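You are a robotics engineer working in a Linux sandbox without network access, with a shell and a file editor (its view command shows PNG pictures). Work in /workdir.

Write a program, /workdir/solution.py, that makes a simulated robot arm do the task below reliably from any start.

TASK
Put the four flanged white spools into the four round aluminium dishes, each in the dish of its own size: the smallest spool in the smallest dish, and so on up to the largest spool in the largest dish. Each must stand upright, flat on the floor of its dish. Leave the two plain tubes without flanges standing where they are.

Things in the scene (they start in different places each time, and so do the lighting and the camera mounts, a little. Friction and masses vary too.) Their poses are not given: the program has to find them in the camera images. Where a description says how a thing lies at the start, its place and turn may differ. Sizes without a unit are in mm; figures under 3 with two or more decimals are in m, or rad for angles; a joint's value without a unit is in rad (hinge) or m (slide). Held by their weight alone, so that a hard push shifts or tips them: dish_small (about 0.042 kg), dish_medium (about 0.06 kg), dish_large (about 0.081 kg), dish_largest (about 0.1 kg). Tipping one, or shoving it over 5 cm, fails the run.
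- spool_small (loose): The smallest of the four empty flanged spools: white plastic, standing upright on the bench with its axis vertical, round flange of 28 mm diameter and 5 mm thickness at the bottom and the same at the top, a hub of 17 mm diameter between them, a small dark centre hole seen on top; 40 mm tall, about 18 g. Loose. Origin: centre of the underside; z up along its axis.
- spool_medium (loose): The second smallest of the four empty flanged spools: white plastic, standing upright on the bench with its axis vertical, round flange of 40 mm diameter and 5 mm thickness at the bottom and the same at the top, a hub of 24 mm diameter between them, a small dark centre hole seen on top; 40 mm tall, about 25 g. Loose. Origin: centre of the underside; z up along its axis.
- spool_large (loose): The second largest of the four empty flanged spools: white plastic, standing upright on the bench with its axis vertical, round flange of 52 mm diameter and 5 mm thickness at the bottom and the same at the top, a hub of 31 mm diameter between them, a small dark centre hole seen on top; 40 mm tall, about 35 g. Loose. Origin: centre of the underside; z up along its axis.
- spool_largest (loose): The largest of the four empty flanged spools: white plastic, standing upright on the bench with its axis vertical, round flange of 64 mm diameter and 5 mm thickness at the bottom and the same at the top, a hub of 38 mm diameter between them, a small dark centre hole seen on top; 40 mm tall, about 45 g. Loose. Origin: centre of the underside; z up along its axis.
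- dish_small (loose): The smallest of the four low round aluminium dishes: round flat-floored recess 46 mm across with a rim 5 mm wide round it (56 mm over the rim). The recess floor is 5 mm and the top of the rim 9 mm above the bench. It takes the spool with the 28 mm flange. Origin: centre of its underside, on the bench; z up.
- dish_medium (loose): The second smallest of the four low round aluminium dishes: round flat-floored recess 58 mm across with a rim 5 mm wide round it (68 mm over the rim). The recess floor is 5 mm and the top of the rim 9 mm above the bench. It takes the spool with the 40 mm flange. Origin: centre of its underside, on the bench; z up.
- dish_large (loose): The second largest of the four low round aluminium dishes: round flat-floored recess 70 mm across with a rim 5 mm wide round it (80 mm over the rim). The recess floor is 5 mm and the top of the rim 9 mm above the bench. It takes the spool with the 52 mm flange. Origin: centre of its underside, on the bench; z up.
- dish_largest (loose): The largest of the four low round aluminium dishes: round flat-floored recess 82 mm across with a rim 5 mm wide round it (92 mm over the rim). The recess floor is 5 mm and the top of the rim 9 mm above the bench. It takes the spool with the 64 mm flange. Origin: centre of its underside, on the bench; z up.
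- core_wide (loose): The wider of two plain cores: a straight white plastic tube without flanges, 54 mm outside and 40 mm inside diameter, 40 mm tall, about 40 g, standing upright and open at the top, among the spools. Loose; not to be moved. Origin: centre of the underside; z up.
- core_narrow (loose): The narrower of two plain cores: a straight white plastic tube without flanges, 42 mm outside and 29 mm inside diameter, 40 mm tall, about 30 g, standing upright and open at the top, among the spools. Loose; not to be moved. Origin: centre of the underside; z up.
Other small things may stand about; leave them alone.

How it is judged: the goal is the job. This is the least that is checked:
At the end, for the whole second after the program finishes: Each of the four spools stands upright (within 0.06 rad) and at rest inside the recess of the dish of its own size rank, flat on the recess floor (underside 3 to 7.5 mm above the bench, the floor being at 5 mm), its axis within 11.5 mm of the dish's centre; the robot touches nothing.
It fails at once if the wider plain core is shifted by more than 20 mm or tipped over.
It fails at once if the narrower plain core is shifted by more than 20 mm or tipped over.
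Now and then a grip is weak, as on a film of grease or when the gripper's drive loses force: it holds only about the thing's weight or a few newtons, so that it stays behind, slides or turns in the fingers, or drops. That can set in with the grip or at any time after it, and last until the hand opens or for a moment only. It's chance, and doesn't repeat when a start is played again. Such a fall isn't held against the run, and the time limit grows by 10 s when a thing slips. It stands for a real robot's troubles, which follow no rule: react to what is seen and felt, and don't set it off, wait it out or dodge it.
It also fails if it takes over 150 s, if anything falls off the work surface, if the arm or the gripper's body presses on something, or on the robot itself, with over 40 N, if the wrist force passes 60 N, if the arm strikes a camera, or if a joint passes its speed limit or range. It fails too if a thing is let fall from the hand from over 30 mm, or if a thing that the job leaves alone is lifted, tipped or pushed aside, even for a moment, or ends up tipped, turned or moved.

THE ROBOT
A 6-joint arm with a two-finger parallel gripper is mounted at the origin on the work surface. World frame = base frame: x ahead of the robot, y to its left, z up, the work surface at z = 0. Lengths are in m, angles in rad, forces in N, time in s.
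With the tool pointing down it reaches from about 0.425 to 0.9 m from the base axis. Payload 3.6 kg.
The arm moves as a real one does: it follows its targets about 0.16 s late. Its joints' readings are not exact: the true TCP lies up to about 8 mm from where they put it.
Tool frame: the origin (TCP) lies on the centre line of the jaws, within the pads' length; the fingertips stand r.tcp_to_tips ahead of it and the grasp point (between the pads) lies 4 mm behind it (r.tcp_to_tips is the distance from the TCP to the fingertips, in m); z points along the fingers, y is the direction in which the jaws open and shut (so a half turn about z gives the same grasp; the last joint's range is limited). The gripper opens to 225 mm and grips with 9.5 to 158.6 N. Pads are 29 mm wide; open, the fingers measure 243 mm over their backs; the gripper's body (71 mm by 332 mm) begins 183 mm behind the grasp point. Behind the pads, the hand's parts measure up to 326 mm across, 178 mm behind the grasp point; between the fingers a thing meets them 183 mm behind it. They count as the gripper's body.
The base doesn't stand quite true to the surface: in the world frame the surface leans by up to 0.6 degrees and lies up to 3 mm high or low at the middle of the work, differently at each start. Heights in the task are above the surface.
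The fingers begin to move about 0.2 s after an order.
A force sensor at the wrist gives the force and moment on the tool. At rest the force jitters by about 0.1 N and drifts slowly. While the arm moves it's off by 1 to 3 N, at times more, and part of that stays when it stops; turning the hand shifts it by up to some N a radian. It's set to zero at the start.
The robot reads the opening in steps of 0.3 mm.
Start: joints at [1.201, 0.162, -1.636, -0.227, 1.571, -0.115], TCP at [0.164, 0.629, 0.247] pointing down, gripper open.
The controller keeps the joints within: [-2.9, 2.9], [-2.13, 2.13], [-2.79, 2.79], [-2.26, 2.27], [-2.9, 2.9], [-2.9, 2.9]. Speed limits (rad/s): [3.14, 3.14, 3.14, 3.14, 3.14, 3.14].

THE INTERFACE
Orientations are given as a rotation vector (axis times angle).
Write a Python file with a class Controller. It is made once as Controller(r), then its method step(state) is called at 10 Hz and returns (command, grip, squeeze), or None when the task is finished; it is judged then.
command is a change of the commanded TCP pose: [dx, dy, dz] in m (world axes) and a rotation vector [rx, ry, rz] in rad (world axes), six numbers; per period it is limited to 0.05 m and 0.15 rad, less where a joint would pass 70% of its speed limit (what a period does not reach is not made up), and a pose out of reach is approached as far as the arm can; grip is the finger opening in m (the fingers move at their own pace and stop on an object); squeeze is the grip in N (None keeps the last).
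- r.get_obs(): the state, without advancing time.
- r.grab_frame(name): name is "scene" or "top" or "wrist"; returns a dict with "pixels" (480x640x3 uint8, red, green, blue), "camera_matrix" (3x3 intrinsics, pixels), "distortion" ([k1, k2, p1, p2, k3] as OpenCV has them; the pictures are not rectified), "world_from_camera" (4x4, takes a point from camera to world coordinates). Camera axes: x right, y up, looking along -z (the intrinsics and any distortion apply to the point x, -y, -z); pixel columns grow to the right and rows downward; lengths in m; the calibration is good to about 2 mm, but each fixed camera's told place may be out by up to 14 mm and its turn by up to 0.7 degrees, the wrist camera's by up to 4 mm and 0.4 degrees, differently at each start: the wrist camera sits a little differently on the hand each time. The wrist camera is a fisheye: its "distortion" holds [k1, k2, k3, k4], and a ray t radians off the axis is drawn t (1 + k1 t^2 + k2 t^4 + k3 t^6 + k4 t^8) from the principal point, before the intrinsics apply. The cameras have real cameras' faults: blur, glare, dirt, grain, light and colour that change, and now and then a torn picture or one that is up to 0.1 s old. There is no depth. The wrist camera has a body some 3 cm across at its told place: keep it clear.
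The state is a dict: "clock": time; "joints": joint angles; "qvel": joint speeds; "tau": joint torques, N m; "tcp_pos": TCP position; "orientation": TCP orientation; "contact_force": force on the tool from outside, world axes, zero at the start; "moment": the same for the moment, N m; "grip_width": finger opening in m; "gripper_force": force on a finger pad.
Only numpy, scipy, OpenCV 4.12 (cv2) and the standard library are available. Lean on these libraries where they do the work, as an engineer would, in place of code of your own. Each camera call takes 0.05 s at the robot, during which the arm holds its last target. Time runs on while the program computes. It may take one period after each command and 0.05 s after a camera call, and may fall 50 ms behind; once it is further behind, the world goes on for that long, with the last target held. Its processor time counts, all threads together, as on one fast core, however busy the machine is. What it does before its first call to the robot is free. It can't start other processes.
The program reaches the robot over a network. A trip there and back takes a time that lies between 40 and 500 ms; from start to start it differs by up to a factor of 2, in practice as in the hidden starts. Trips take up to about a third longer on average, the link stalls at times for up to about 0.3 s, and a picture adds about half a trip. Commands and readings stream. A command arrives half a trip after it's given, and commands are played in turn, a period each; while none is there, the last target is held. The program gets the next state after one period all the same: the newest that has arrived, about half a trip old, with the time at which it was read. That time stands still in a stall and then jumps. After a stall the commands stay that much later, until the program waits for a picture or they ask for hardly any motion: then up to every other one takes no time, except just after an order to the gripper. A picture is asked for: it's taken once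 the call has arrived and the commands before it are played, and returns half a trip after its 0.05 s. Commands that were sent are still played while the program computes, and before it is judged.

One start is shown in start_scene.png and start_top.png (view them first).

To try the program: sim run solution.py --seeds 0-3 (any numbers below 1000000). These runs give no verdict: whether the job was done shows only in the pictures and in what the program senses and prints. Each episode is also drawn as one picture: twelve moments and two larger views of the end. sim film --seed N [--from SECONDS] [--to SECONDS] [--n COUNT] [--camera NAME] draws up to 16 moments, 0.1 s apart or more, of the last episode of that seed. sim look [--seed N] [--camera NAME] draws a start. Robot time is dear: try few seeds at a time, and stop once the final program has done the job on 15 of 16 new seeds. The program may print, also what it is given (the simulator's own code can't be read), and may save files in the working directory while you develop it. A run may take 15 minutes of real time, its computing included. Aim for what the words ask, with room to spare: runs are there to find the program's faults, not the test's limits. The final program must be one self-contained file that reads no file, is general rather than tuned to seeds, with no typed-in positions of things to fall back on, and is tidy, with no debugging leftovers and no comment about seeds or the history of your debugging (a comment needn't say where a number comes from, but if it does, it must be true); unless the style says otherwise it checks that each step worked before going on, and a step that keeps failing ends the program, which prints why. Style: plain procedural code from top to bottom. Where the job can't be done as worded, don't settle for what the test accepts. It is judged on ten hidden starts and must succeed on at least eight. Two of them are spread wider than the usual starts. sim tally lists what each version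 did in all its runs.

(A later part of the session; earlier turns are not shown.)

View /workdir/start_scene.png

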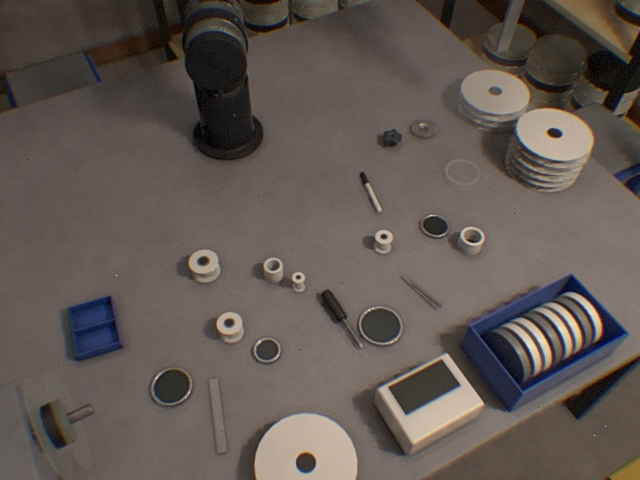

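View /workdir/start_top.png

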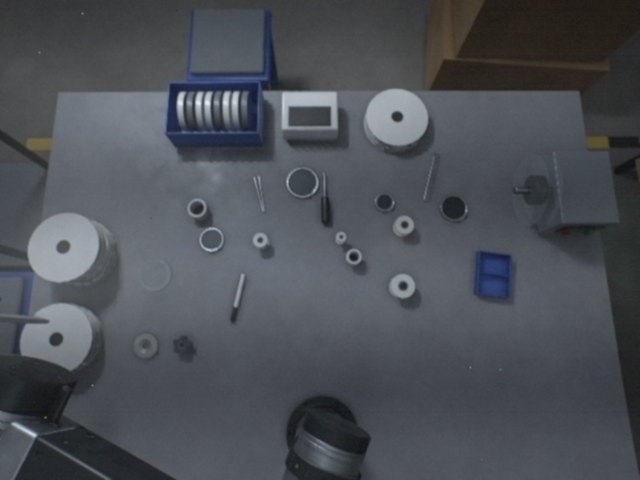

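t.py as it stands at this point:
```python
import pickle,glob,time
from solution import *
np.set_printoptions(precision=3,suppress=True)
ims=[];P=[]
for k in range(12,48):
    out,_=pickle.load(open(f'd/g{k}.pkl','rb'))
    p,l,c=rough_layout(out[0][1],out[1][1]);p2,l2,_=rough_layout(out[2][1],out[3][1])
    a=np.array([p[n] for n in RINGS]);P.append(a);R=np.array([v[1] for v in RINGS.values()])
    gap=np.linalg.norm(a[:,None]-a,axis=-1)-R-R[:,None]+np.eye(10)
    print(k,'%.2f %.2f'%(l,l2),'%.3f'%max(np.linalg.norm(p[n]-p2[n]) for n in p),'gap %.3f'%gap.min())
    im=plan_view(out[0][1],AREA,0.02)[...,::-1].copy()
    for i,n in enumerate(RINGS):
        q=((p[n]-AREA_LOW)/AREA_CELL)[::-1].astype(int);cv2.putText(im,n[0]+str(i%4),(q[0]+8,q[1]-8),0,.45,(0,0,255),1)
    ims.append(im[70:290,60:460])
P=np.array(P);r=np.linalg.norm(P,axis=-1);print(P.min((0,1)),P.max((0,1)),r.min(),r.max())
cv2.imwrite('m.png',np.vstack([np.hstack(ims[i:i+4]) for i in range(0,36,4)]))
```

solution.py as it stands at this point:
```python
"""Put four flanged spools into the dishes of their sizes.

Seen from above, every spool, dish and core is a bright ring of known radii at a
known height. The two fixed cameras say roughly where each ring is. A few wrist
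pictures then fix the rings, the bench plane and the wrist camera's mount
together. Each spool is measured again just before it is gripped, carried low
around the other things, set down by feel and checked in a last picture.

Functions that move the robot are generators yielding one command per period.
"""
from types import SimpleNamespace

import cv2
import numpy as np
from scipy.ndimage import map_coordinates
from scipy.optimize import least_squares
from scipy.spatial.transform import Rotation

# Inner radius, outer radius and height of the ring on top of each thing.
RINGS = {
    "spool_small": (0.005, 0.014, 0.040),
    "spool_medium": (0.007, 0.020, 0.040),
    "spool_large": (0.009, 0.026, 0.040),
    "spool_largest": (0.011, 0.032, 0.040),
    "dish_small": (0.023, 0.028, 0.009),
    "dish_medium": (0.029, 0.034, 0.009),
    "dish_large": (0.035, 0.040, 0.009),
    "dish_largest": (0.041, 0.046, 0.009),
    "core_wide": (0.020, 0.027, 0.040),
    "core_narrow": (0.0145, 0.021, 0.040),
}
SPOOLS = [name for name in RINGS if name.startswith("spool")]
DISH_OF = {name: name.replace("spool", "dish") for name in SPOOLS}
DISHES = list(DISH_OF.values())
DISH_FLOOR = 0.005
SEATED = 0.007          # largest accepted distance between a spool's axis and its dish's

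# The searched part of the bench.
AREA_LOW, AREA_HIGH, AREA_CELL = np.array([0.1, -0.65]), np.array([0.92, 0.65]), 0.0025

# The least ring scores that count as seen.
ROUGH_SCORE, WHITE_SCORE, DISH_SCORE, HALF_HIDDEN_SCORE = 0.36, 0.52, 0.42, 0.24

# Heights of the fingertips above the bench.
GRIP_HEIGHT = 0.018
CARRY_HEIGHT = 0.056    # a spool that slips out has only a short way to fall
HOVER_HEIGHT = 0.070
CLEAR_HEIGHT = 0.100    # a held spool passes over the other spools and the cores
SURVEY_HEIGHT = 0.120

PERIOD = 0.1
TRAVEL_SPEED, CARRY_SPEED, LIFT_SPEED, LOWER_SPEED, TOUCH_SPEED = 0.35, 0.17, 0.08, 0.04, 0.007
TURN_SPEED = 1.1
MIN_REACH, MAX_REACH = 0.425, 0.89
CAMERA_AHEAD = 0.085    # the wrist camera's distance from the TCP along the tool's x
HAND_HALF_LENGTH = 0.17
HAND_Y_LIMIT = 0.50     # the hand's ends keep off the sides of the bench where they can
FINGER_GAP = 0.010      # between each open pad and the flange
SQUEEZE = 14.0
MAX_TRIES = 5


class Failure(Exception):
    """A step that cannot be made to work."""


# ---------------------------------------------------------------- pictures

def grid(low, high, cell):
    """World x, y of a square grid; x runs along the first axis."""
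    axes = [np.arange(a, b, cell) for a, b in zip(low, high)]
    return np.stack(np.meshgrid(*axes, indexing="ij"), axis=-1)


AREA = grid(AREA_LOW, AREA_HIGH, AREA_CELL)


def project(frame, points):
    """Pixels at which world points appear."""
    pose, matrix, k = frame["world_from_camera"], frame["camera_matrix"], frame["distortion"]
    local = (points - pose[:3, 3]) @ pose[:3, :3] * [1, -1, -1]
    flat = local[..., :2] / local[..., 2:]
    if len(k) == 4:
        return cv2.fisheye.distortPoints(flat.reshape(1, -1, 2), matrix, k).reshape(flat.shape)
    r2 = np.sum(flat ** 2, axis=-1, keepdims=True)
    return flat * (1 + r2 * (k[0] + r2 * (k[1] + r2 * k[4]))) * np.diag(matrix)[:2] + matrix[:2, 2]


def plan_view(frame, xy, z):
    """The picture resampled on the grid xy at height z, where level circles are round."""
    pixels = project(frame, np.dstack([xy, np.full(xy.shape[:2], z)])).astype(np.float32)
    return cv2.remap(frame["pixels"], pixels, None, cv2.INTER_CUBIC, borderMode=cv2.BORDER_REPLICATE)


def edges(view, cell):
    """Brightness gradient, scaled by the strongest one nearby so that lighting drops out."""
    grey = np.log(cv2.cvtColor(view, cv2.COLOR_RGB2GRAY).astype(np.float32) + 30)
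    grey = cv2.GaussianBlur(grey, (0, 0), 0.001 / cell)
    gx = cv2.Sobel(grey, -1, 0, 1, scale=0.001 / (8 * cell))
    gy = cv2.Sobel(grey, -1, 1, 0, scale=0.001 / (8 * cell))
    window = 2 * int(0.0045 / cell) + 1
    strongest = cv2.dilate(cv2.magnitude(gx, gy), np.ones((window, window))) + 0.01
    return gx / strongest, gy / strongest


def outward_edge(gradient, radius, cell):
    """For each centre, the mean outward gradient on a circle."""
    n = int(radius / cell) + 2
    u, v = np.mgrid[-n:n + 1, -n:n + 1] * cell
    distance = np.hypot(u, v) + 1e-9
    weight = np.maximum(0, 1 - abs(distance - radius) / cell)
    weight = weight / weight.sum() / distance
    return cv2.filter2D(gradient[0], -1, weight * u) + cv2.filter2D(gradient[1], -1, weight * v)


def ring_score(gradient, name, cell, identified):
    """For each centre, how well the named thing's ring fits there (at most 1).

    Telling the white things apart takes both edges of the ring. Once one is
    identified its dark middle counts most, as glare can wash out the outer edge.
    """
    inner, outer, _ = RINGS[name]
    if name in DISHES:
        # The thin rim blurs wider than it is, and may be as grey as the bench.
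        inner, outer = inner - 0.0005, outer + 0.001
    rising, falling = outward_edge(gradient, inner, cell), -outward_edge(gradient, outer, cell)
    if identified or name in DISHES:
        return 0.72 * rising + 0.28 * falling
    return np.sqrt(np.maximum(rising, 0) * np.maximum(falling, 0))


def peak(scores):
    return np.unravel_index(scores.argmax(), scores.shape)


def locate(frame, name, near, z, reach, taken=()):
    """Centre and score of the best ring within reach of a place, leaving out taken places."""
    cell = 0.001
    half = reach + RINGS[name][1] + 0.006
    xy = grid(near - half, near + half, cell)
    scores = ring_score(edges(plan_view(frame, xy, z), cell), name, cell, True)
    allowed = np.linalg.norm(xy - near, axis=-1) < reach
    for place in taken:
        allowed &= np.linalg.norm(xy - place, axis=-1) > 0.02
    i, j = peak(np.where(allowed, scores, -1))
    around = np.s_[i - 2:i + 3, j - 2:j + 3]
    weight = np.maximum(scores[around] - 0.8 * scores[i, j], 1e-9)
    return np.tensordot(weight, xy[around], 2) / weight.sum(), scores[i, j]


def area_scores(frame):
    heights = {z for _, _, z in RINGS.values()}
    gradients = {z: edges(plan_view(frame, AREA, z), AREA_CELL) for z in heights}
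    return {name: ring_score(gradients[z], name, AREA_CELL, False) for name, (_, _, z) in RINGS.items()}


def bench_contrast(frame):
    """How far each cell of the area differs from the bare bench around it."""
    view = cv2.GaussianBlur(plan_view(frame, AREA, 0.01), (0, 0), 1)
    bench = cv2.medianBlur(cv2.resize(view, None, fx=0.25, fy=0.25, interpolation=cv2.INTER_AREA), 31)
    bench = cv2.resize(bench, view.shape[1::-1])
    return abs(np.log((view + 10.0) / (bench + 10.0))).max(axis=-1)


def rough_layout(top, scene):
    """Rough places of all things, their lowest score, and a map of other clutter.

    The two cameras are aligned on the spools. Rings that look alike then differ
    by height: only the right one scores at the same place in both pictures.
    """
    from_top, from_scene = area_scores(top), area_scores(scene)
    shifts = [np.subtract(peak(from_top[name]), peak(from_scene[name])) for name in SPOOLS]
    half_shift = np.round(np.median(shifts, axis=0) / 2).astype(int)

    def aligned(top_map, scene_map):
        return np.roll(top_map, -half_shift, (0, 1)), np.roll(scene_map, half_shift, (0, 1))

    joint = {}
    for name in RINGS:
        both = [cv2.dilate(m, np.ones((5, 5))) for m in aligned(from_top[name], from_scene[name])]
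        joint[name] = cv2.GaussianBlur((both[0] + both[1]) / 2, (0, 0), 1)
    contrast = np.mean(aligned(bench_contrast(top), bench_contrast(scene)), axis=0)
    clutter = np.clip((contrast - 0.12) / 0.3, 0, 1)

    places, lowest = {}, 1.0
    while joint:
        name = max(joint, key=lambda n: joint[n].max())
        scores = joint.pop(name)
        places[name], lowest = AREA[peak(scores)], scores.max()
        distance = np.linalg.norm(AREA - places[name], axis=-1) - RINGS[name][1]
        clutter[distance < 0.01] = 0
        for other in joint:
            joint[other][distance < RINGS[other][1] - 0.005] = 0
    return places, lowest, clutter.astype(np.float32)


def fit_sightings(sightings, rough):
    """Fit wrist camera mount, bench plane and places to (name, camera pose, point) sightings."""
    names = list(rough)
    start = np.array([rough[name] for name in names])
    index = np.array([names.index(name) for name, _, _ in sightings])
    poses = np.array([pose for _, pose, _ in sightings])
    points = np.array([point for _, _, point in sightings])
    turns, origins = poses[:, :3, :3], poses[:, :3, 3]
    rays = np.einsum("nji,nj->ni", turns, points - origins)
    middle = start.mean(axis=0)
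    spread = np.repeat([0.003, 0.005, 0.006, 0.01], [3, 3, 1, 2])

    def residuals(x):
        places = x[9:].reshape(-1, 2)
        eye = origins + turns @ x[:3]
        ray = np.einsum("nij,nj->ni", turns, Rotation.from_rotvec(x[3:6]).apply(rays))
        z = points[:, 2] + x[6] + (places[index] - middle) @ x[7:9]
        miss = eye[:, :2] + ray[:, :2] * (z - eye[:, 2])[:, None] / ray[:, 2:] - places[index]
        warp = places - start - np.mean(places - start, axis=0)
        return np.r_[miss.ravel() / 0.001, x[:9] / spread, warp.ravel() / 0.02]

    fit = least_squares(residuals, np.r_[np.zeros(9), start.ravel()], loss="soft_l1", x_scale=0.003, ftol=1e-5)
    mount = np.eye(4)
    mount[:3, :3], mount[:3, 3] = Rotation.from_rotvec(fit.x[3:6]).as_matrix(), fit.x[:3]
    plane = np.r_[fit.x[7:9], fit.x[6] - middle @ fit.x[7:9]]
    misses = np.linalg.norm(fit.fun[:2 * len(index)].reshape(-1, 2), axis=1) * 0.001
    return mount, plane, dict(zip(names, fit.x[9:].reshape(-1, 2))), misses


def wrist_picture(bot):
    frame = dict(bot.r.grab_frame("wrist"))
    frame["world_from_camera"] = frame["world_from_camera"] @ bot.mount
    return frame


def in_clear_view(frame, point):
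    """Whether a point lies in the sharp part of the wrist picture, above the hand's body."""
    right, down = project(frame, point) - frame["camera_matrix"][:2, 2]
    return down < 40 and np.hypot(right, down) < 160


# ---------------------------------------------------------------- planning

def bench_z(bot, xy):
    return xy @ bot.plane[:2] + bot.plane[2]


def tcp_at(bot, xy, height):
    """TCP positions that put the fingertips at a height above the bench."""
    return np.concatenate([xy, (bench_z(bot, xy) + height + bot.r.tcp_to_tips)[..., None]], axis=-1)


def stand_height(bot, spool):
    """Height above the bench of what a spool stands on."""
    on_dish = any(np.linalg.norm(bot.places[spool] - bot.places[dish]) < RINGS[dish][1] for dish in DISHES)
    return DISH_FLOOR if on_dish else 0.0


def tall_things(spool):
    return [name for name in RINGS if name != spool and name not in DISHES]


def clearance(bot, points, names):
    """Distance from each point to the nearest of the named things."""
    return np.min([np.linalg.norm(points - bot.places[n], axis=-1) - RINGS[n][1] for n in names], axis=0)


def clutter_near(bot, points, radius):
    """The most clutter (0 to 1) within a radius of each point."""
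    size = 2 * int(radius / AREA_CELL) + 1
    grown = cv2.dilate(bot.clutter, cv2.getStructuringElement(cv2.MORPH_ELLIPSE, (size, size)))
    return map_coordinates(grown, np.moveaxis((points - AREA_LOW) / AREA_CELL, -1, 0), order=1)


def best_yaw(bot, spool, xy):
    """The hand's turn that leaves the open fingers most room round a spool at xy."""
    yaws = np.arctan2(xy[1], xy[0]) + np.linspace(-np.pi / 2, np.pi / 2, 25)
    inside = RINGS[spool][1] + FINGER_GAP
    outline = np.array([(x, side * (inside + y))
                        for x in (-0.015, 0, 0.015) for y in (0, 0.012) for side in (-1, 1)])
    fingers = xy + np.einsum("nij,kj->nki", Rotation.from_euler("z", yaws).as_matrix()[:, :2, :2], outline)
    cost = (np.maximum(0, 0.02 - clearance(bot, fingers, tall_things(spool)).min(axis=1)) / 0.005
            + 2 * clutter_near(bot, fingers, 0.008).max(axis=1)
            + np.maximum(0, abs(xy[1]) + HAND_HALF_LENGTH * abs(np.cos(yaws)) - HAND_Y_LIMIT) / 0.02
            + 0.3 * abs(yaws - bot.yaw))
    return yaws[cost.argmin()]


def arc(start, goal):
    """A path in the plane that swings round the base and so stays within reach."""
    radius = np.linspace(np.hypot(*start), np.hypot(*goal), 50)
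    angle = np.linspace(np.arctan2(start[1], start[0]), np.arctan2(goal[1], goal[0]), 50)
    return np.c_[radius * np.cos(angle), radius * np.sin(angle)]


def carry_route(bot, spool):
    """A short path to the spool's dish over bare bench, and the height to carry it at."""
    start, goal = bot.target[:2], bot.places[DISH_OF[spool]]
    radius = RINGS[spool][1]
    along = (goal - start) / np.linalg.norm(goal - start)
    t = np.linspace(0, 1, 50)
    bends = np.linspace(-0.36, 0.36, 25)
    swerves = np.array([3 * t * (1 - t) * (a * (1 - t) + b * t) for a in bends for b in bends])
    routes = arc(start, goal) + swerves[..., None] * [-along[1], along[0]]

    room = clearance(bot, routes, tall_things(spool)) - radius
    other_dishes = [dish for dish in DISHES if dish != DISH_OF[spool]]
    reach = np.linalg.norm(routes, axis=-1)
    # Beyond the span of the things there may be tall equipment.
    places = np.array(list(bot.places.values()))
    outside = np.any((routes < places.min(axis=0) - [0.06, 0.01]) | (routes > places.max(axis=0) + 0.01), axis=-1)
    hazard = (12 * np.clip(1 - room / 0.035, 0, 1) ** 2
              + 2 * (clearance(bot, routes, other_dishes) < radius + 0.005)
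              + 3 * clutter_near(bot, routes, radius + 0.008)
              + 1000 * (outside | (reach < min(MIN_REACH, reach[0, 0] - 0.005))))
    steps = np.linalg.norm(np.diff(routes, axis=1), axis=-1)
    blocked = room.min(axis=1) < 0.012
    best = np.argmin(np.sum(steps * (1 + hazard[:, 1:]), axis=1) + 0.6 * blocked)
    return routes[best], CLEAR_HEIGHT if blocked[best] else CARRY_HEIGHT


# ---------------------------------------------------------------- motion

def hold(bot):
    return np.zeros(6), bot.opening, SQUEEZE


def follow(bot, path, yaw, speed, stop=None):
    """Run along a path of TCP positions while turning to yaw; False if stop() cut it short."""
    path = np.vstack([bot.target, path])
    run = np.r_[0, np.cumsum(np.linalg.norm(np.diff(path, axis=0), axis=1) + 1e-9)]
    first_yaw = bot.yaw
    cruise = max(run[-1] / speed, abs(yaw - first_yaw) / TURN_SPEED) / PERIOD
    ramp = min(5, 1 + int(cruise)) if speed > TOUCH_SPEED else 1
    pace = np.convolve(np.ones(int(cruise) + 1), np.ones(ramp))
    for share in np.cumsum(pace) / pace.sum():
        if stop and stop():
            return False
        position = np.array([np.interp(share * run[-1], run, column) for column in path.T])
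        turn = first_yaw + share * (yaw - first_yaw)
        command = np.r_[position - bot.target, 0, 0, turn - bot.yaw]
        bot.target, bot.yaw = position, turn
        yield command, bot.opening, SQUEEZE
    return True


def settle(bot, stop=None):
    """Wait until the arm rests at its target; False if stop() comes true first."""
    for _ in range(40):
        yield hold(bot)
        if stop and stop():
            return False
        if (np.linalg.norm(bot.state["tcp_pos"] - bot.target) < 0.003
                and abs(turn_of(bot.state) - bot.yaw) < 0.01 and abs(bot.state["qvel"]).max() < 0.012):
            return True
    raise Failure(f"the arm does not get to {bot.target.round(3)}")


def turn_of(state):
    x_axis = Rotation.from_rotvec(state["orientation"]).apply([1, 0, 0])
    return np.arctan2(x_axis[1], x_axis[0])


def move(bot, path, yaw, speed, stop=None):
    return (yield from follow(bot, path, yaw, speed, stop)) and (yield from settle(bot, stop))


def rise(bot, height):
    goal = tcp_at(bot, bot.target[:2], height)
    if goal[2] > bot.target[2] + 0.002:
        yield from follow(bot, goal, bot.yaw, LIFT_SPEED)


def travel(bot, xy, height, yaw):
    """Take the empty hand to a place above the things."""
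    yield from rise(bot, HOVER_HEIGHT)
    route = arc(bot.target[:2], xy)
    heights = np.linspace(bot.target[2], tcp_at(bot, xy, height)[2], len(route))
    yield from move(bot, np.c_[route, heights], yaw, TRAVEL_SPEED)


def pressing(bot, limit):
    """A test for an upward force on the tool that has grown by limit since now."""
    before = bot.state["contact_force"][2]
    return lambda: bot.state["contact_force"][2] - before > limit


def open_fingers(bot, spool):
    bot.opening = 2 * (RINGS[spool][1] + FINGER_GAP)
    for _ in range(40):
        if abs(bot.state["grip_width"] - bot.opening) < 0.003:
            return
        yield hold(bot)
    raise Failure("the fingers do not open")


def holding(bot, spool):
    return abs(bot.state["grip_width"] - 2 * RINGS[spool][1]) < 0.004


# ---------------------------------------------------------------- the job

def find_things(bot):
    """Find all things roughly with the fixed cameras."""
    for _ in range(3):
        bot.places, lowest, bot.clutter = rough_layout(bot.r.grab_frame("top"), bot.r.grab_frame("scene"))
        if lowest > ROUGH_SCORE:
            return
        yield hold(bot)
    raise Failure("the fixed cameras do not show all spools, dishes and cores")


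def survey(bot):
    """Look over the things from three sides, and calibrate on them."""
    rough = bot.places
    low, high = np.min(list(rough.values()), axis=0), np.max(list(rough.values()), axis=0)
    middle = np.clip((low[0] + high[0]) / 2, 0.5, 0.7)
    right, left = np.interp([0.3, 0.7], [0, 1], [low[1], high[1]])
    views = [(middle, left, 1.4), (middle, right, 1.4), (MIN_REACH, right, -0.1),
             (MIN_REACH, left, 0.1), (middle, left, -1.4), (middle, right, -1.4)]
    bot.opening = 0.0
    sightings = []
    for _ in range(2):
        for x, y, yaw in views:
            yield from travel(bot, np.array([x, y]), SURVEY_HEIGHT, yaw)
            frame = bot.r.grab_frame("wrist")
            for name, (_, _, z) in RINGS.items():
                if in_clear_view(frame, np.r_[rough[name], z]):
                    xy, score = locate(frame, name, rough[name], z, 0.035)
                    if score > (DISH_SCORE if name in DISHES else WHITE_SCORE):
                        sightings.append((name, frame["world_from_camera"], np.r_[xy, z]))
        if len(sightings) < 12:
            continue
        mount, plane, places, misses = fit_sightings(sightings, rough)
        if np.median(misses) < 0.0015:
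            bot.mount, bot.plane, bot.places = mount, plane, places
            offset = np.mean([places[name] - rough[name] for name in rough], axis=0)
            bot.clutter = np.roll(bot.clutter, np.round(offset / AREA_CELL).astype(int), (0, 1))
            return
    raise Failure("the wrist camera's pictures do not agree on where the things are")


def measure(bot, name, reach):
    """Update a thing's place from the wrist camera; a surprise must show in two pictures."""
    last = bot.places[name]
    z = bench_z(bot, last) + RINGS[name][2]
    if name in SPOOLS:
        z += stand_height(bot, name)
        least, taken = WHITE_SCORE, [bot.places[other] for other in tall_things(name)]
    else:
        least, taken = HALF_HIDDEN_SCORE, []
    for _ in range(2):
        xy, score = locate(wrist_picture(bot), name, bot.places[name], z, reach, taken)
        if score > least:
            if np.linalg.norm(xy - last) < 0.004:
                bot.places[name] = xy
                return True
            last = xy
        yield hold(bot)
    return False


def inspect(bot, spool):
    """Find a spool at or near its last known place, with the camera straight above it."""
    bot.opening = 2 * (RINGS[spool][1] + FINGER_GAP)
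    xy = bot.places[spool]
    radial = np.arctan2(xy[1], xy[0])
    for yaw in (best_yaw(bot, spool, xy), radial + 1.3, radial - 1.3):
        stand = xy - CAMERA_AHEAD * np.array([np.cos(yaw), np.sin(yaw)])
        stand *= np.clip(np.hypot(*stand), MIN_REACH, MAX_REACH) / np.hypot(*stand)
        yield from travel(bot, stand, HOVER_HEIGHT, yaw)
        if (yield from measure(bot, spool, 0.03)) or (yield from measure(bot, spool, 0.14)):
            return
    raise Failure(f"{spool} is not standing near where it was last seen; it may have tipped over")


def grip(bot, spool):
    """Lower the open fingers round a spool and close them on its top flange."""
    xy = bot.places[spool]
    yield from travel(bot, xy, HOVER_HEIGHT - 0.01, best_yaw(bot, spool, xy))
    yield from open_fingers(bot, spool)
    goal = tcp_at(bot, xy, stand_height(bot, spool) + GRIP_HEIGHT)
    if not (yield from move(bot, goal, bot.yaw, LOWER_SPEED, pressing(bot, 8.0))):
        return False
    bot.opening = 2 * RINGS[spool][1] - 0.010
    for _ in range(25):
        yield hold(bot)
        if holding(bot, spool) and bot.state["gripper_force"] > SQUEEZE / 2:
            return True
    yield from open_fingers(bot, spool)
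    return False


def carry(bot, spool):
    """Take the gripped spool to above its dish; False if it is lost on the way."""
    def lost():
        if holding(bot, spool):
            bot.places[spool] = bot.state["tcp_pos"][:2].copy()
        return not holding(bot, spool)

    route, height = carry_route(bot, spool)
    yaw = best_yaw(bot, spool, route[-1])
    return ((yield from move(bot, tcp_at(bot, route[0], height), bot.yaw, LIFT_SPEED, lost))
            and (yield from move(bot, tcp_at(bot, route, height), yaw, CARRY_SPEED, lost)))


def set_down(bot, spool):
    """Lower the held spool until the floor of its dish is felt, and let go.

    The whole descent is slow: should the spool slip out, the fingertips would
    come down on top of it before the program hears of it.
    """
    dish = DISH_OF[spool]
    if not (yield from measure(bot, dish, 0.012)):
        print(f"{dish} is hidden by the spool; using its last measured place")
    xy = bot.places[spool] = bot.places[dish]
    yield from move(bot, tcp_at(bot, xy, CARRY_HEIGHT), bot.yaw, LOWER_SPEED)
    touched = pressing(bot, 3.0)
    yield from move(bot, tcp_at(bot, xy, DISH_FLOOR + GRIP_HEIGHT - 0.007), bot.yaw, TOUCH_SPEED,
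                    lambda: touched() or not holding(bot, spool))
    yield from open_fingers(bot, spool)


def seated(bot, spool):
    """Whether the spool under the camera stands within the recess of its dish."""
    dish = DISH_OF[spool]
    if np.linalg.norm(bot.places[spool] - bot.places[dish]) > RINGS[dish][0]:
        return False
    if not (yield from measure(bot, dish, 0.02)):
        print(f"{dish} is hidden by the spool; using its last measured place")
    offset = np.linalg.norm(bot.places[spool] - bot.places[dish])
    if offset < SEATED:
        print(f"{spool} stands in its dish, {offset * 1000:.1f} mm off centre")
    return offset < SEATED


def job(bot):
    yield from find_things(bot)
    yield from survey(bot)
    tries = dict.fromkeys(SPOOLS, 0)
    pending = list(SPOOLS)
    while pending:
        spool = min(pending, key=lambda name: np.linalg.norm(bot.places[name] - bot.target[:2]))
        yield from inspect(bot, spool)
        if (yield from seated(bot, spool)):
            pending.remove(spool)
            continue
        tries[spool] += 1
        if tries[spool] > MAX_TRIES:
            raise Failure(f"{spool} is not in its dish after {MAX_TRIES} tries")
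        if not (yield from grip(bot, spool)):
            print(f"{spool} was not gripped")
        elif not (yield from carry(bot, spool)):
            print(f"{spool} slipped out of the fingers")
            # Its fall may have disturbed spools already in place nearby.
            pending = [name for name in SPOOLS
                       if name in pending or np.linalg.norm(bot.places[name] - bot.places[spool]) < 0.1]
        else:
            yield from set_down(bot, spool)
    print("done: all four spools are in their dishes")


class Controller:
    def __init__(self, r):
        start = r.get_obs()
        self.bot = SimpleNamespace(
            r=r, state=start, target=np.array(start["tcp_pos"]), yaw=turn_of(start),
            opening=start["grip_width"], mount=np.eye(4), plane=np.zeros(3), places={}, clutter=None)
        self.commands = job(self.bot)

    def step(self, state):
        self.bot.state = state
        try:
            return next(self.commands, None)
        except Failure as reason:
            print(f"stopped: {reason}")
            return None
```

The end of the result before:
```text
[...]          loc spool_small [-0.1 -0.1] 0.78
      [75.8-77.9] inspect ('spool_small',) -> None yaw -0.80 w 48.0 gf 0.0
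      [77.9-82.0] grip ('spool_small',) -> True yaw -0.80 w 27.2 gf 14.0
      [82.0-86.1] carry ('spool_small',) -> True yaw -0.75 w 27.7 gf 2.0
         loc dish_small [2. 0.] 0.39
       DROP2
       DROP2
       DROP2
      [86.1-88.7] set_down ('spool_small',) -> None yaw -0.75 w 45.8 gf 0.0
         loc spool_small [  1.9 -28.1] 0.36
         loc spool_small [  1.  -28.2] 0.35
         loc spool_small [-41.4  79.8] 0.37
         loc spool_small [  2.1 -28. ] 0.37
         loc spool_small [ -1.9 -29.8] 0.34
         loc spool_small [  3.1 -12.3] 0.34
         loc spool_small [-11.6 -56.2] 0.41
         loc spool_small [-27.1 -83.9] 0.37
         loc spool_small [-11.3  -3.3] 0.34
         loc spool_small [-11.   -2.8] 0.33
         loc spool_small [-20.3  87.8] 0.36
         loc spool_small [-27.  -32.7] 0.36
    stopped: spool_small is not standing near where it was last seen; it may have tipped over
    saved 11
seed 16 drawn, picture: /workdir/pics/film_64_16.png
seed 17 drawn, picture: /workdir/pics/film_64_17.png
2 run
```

```bash
cd /workdir; python3 - <<'E'
import pickle,numpy as np,cv2
from solution import *
np.set_printoptions(precision=1,suppress=True,linewidth=170)
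L=pickle.load(open('d/r11.pkl','rb'));b=SimpleNamespace(**L['bot'])
for st,t,ph in L['log']:
    if 81.5<st['clock']<89.2: print(round(st['clock'],1),ph,st['tcp_pos']*1e3,round(st['grip_width']*1e3,1),round(st['gripper_force'],1),st['contact_force'])
ims=[]
for i,T,name,near,z,xy,s in L['ev'][-13::2]:
    f=dict(L['frames'][i][1],world_from_camera=T);c=b.places['dish_small']
    ims.append(plan_view(f,grid(c-.07,c+.07001,.0005),0.02)[...,::-1])
cv2.imwrite('m.png',np.hstack(ims))
E
sim film --seed 17 --from 86.8 --to 88.4 --n 16 --camera wrist
```

View /workdir/m.png

```text
81.6 grip [453.9 116.3  32.3] 48.0 0.0 [ 0.3 -0.2  0.5]
81.7 grip [453.9 116.3  32.3] 48.0 0.0 [ 0.3 -0.2  0.4]
81.7 grip [453.9 116.3  32.3] 48.0 0.0 [ 0.3 -0.3  0.5]
81.9 grip [453.9 116.3  32.3] 43.5 0.0 [0.1 0.1 0.8]
82.0 grip [453.9 116.3  32.3] 31.2 0.0 [0.1 0.1 0.7]
82.0 grip [453.9 116.3  32.3] 27.2 14.0 [ 0.4 -0.4  0.6]
82.2 carry [453.9 116.3  32.3] 27.2 14.0 [ 0.4 -0.3  0.6]
82.3 carry [453.9 116.3  32.3] 27.7 2.3 [ 0.3 -0.3  0.5]
82.3 carry [453.9 116.3  32.3] 27.7 2.0 [ 0.3 -0.2  0.4]
82.5 carry [453.9 116.3  32.3] 27.7 2.0 [ 0.1 -0.1  0.4]
82.5 carry [452.9 116.2  32.1] 27.7 2.0 [ 1.4 -0.1  0.6]
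82.6 carry [449.7 115.9  32.5] 27.7 2.0 [-1.2  0.1 -1.9]
82.7 carry [450.3 116.   38.7] 27.7 2.0 [ 0.3 -0.5 -0.5]
82.9 carry [452.2 116.1  48.2] 27.7 2.0 [ 0.3 -0.4  0.2]
83.0 carry [452.6 116.2  55.3] 27.7 2.0 [ 0.3 -0.   0.5]
83.0 carry [453.  116.2  60.3] 27.7 2.0 [ 0.6 -0.4  0.5]
83.2 carry [453.4 116.2  65.8] 27.7 2.0 [ 0.3 -0.5  0.4]
83.3 carry [453.7 116.3  68.6] 27.7 2.0 [ 0.4 -0.4  0.7]
83.4 carry [453.8 116.3  69.8] 27.7 2.0 [0.5 0.1 0.6]
83.5 carry [453.8 116.3  70. ] 27.7 2.0 [ 0.4 -0.2  0.1]
83.6 carry [453.8 116.3  70.1] 27.7 2.0 [ 0.6 -0.5  0. ]
83.6 carry [453.8 116.3  70.2] 27.7 2.0 [ 0.5 -0.2  0.2]
83.7 carry [453.8 116.3  70.2] 27.7 2.0 [ 0.5 -0.3  0.1]
83.8 carry [454.5 116.3  70.7] 27.7 2.0 [ 0.2 -0.5 -0.3]
83.9 carry [458.7 115.5  72.8] 27.7 2.0 [-0.6  0.4  1.1]
84.1 carry [465.9 111.3  72.5] 27.7 2.0 [-0.5  0.5  0.6]
84.2 carry [475.3 105.9  71.7] 27.7 2.0 [-1.2  0.9  0.7]
84.2 carry [485.9 100.5  71.2] 27.7 2.0 [-0.   0.3  1. ]
84.4 carry [503.9  92.3  70.6] 27.7 2.0 [-0.6 -0.7  0.3]
84.4 carry [515.6  88.   70.4] 27.7 2.0 [ 0.4 -0.7  0.9]
84.6 carry [534.4  83.   70.3] 27.7 2.0 [ 0.1 -0.9 -0.2]
84.6 carry [548.1  81.1  70.2] 27.7 2.0 [ 0.6 -0.9  0.3]
84.8 carry [567.5  80.9  70.2] 27.7 2.0 [ 0.4 -0.6  0. ]
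84.8 carry [582.2  83.1  70.3] 27.7 2.0 [ 0.8 -1.9  0.4]
85.0 carry [597.6  91.3  70.4] 27.7 2.0 [ 0.7 -0.8 -0.4]
85.0 carry [605.6  98.6  70.5] 27.7 2.0 [ 0.5 -1.2  0.5]
85.1 carry [616.8 114.1  70.7] 27.7 2.0 [ 0.9 -0.7  1.2]
85.2 carry [623.8 129.5  70.9] 27.7 2.0 [ 0.9 -0.5  0.2]
85.3 carry [627.9 143.6  70.9] 27.7 2.0 [ 1.3 -0.8  0.1]
85.3 carry [627.9 143.6  70.9] 27.7 2.0 [ 1.3 -0.8  0.1]
85.6 carry [633.8 178.6  71.2] 27.7 2.0 [1.1 1.6 0.8]
85.6 carry [634.3 184.1  71.2] 27.7 2.0 [ 0.6  1.5 -0.1]
85.8 carry [634.7 188.5  71.2] 27.7 2.0 [ 0.7 -1.3 -0.1]
85.8 carry [635.  191.1  71.3] 27.7 2.0 [ 0.5 -0.1  0. ]
85.9 carry [635.3 195.3  71.3] 27.7 2.0 [0.5 1.  0. ]
86.1 carry [635.5 197.5  71.3] 27.7 2.0 [ 0.1 -0.   0.3]
86.5 set_down [635.5 197.8  71.3] 27.7 2.0 [ 0.3 -0.3  0.1]
86.6 set_down [635.5 197.8  71.3] 27.7 2.0 [ 0.3 -0.2  0.1]
86.7 set_down [635.6 197.8  71.4] 27.7 2.0 [-0.2  0.2  0.2]
86.8 set_down [636.6 198.   71.4] 27.7 2.0 [0.4 0.1 0.2]
86.9 set_down [637.2 198.1  71.3] 27.7 2.0 [0.4 0.2 0.4]
87.0 set_down [637.1 198.1  70.7] 27.7 2.0 [ 0.3 -0.2  0.1]
87.1 set_down [636.9 198.   70.1] 27.7 2.0 [ 0.4 -0.3  0.3]
87.2 set_down [636.7 198.   69.5] 27.7 2.0 [ 0.6 -0.1  0.2]
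87.3 set_down [636.9 198.   68.9] 27.7 2.0 [ 0.1 -0.3 -0.1]
87.4 set_down [638.  198.2  69.2] 27.7 2.0 [ 0.4 -0.2  0.2]
87.5 set_down [639.1 198.4  69.2] 27.7 2.0 [ 0.5 -0.1  0.6]
87.6 set_down [639.8 198.6  69.1] 30.3 0.0 [2.  0.3 1.4]
87.7 set_down [639.2 198.4  67.9] 30.9 0.0 [ 0.5 -0.2  0.2]
87.8 set_down [638.5 198.3  66.8] 30.9 0.0 [ 0.5 -0.   0.4]
87.9 set_down [637.9 198.2  65.4] 26.3 0.0 [-0.   0.1  0.8]
88.0 set_down [637.7 198.2  64.5] 19.2 0.0 [ 0.2 -0.4  0.3]
88.1 set_down [637.6 198.2  63.7] 18.0 0.0 [ 0.1 -0.3  0.1]
88.2 set_down [637.5 198.1  62.9] 18.0 0.0 [0.4 0.  0.4]
88.3 set_down [637.5 198.1  62.2] 18.0 0.0 [ 0.6 -0.3  0.5]
88.4 set_down [637.4 198.1  61.8] 18.0 0.0 [ 0.4 -0.2  0.5]
88.5 set_down [637.4 198.1  61.7] 19.4 0.0 [ 0.8 -0.6  0.1]
88.6 set_down [637.4 198.1  61.7] 36.0 0.0 [ 0.7 -0.5  0.3]
88.7 set_down [637.4 198.1  61.7] 45.8 0.0 [ 0.4 -0.2  0.5]
88.8 inspect [637.4 198.1  61.7] 47.8 0.0 [ 0.4 -0.2  0.4]
88.9 inspect [637.4 198.1  61.7] 48.0 0.0 [0.4 0.  0.6]
89.0 inspect [637.4 198.1  61.7] 48.0 0.0 [ 0.6 -0.1  0.4]
89.1 inspect [637.4 198.1  61.7] 48.0 0.0 [ 0.5 -0.2  0.5]
89.1 inspect [637.2 198.1  61.6] 48.0 0.0 [1.8 0.3 3. ]
picture: /workdir/pics/part_0_17.png
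```

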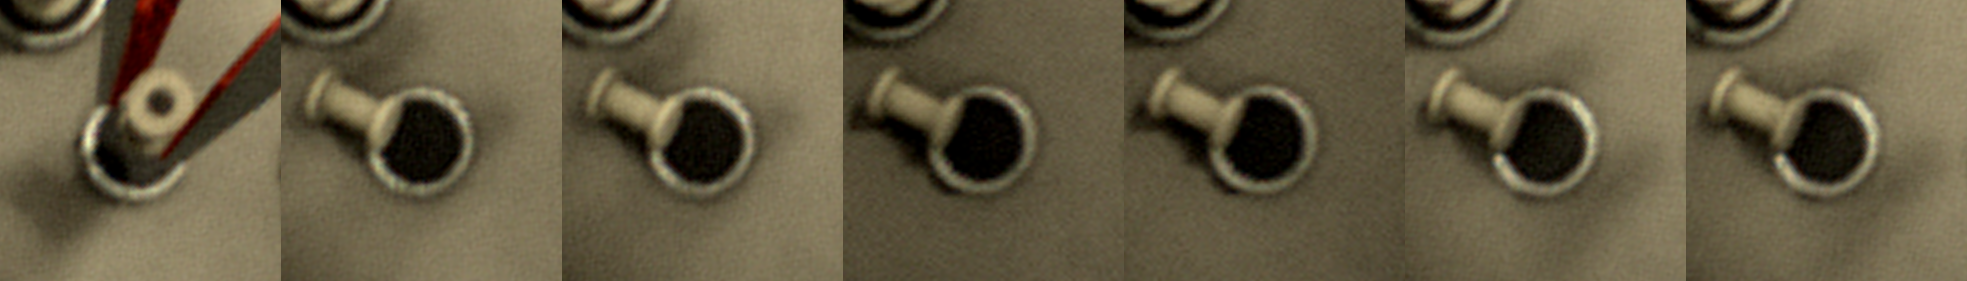

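```bash
cd /workdir; python3 - <<'E'
s=open('solution.py').read()
def rep(a,b):
    global s
    assert a in s,a
    s=s.replace(a,b)
def between(a,b,new):
    global s
    i=s.index(a);j=s.index(b,i);s=s[:i]+new+s[j:]
rep("SEATED = 0.007 ","SEATED = 0.006 ")
rep("(DISH_SCORE if name in DISHES else WHITE_SCORE)","(SPOOL_SCORE if name in SPOOLS else RIM_SCORE)")
rep("WHITE_SCORE","SPOOL_SCORE");rep("DISH_SCORE","RIM_SCORE")
rep("room.min(axis=1) < 0.012","room.min(axis=1) < 0.016")
rep("HOVER_HEIGHT - 0.01, best","HOVER_HEIGHT, best")
rep('''is felt, and let go.

''','''is felt and let go; False if it fell.

''')
rep('''not holding(bot, spool))
    yield from open_fingers(bot, spool)
''','''not holding(bot, spool))
    held = holding(bot, spool)
    yield from open_fingers(bot, spool)
    return held
''')
rep('''    if np.linalg.norm(bot.places[spool] - bot.places[dish]) > RINGS[dish][0]:
        return False
''','')
between("    if offset < SEATED:","    return offset",'''    print(f"{spool} stands {offset * 1000:.1f} mm from the centre of its dish")
''')
between("def job","class Controller",'''def job(bot):
    yield from find_things(bot)
    yield from survey(bot)
    tries = dict.fromkeys(SPOOLS, 0)
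    # A spool that falls into its dish may lean on the rim, so only one set down counts.
    was_set_down = dict.fromkeys(SPOOLS, False)
    pending = list(SPOOLS)
    while pending:
        spool = min(pending, key=lambda name: np.linalg.norm(bot.places[name] - bot.target[:2]))
        yield from inspect(bot, spool)
        if was_set_down[spool] and (yield from seated(bot, spool)):
            pending.remove(spool)
            continue
        tries[spool] += 1
        if tries[spool] > MAX_TRIES:
            raise Failure(f"{spool} is not in its dish after {MAX_TRIES} tries")
        if not (yield from grip(bot, spool)):
            print(f"{spool} was not gripped")
            continue
        was_set_down[spool] = (yield from carry(bot, spool)) and (yield from set_down(bot, spool))
        if not was_set_down[spool]:
            print(f"{spool} slipped out of the fingers at {bot.state['clock']:.1f} s")
            # Its fall may have disturbed spools already in place nearby.
            pending = [name for name in SPOOLS
                       if name in pending or np.linalg.norm(bot.places[name] - bot.places[spool]) < 0.1]
    print("done: all four spools are in their dishes")


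''')
open('solution.py','w').write(s)
E
cat > t.py <<'E'
import pickle
from solution import *
G=grid((0.25,-0.55),(0.851,0.551),0.05);cnt=np.zeros((2,)+G.shape[:2],int)
for k in range(48):
    out,_=pickle.load(open(f'd/g{k}.pkl','rb'))
    for c in (0,1):
        uv=project(out[c][1],np.dstack([G,0*G[...,0]+.02]));cnt[c]+=np.any((uv<20)|(uv>[620,460]),-1)
print(cnt[0].sum());print(cnt[1])
E
python3 t.py; sim run solution.py --seeds 200-207
```

```text
0
[[ 7  0  0  0  0  0  0  0  0  0  0  0  0  0  0  0  0  0  0  0  0  0  0]
 [ 2  0  0  0  0  0  0  0  0  0  0  0  0  0  0  0  0  0  0  0  0  0  0]
 [ 0  0  0  0  0  0  0  0  0  0  0  0  0  0  0  0  0  0  0  0  0  0  0]
 [ 0  0  0  0  0  0  0  0  0  0  0  0  0  0  0  0  0  0  0  0  0  0  0]
 [ 0  0  0  0  0  0  0  0  0  0  0  0  0  0  0  0  0  0  0  0  0  0  0]
 [ 0  0  0  0  0  0  0  0  0  0  0  0  0  0  0  0  0  0  0  0  0  0  0]
 [ 0  0  0  0  0  0  0  0  0  0  0  0  0  0  0  0  0  0  0  0  0  0  0]
 [ 0  0  0  0  0  0  0  0  0  0  0  0  0  0  0  0  0  0  0  0  0  0  0]
 [15  2  0  0  0  0  0  0  0  0  0  0  0  0  0  0  0  0  0  0  0  0  0]
 [47 40  9  0  0  0  0  0  0  0  0  0  0  0  0  0  0  0  0  0  0  0  0]
 [48 48 47 31  2  0  0  0  0  0  0  0  0  0  0  0  0  0  0  0  0  0  0]
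 [48 48 48 48 47 25  1  0  0  0  0  0  0  0  0  0  0  0  0  0  0  0  1]
 [48 48 48 48 48 48 45 19  0  0  0  0  0  0  0  0  0  0  0  0  0  1 17]]
seed 200: ran (95.47 s, 0.63 s of it while the program computed)
  peaks (forces smoothed over 0.04 s; joint_speed as a share of its limit): {'wrist_N': 27.92, 'joint_speed': 0.5}
  printed:
    spool_small stands 0.5 mm from the centre of its dish
    spool_large stands 1.8 mm from the centre of its dish
    spool_largest stands 1.7 mm from the centre of its dish
    spool_medium stands 1.3 mm from the centre of its dish
    done: all four spools are in their dishes
seed 201: ran (100.12 s, 0.67 s of it while the program computed)
  peaks (forces smoothed over 0.04 s; joint_speed as a share of its limit): {'wrist_N': 25.11, 'joint_speed': 0.35}
  printed:
    spool_medium slipped out of the fingers at 24.3 s
    spool_medium stands 0.9 mm from the centre of its dish
    spool_small stands 1.3 mm from the centre of its dish
    spool_largest stands 0.2 mm from the centre of its dish
    spool_large stands 0.2 mm from the centre of its dish
    done: all four spools are in their dishes
seed 202: ran (99.7 s, 0.64 s of it while the program computed)
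  peaks (forces smoothed over 0.04 s; joint_speed as a share of its limit): {'wrist_N': 22.22, 'joint_speed': 0.36}
  printed:
    spool_small stands 1.3 mm from the centre of its dish
    spool_large slipped out of the fingers at 40.8 s
    spool_large stands 2.1 mm from the centre of its dish
    spool_largest stands 2.2 mm from the centre of its dish
    spool_medium stands 2.1 mm from the centre of its dish
    done: all four spools are in their dishes
seed 203: ran (99.17 s, 0.61 s of it while the program computed)
  peaks (forces smoothed over 0.04 s; joint_speed as a share of its limit): {'wrist_N': 30.13, 'joint_speed': 0.37}
  printed:
    spool_largest stands 1.9 mm from the centre of its dish
    spool_small stands 2.1 mm from the centre of its dish
    spool_medium stands 1.5 mm from the centre of its dish
    spool_large stands 1.7 mm from the centre of its dish
    done: all four spools are in their dishes
seed 204: ran (97.32 s, 0.61 s of it while the program computed)
  peaks (forces smoothed over 0.04 s; joint_speed as a share of its limit): {'wrist_N': 20.93, 'joint_speed': 0.36}
  printed:
    spool_medium stands 0.9 mm from the centre of its dish
    spool_small stands 1.4 mm from the centre of its dish
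    spool_large stands 1.4 mm from the centre of its dish
    spool_largest slipped out of the fingers at 78.0 s
    spool_largest stands 1.0 mm from the centre of its dish
    done: all four spools are in their dishes
seed 205: ran (98.96 s, 0.66 s of it while the program computed)
  peaks (forces smoothed over 0.04 s; joint_speed as a share of its limit): {'wrist_N': 27.7, 'joint_speed': 0.4}
  printed:
    spool_large stands 2.2 mm from the centre of its dish
    spool_largest stands 1.1 mm from the centre of its dish
    spool_small stands 0.9 mm from the centre of its dish
    spool_medium stands 1.6 mm from the centre of its dish
    done: all four spools are in their dishes
seed 206: ran (94.52 s, 0.62 s of it while the program computed)
  peaks (forces smoothed over 0.04 s; joint_speed as a share of its limit): {'wrist_N': 24.86, 'joint_speed': 0.44}
  printed:
    spool_small stands 1.0 mm from the centre of its dish
    spool_large stands 1.5 mm from the centre of its dish
    spool_medium stands 0.6 mm from the centre of its dish
    spool_largest stands 1.2 mm from the centre of its dish
    done: all four spools are in their dishes
seed 207: ran (91.08 s, 0.62 s of it while the program computed)
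  peaks (forces smoothed over 0.04 s; joint_speed as a share of its limit): {'wrist_N': 22.62, 'joint_speed': 0.33}
  printed:
    spool_small stands 1.5 mm from the centre of its dish
    spool_medium stands 2.5 mm from the centre of its dish
    spool_largest stands 2.6 mm from the centre of its dish
    spool_large stands 1.0 mm from the centre of its dish
    done: all four spools are in their dishes
seed 200 drawn, picture: /workdir/pics/film_72_200.png
seed 201 drawn, picture: /workdir/pics/film_72_201.png
seed 202 drawn, picture: /workdir/pics/film_72_202.png
seed 203 drawn, picture: /workdir/pics/film_72_203.png
seed 204 drawn, picture: /workdir/pics/film_72_204.png
seed 205 drawn, picture: /workdir/pics/film_72_205.png
seed 206 drawn, picture: /workdir/pics/film_72_206.png
seed 207 drawn, picture: /workdir/pics/film_72_207.png
8 run
```

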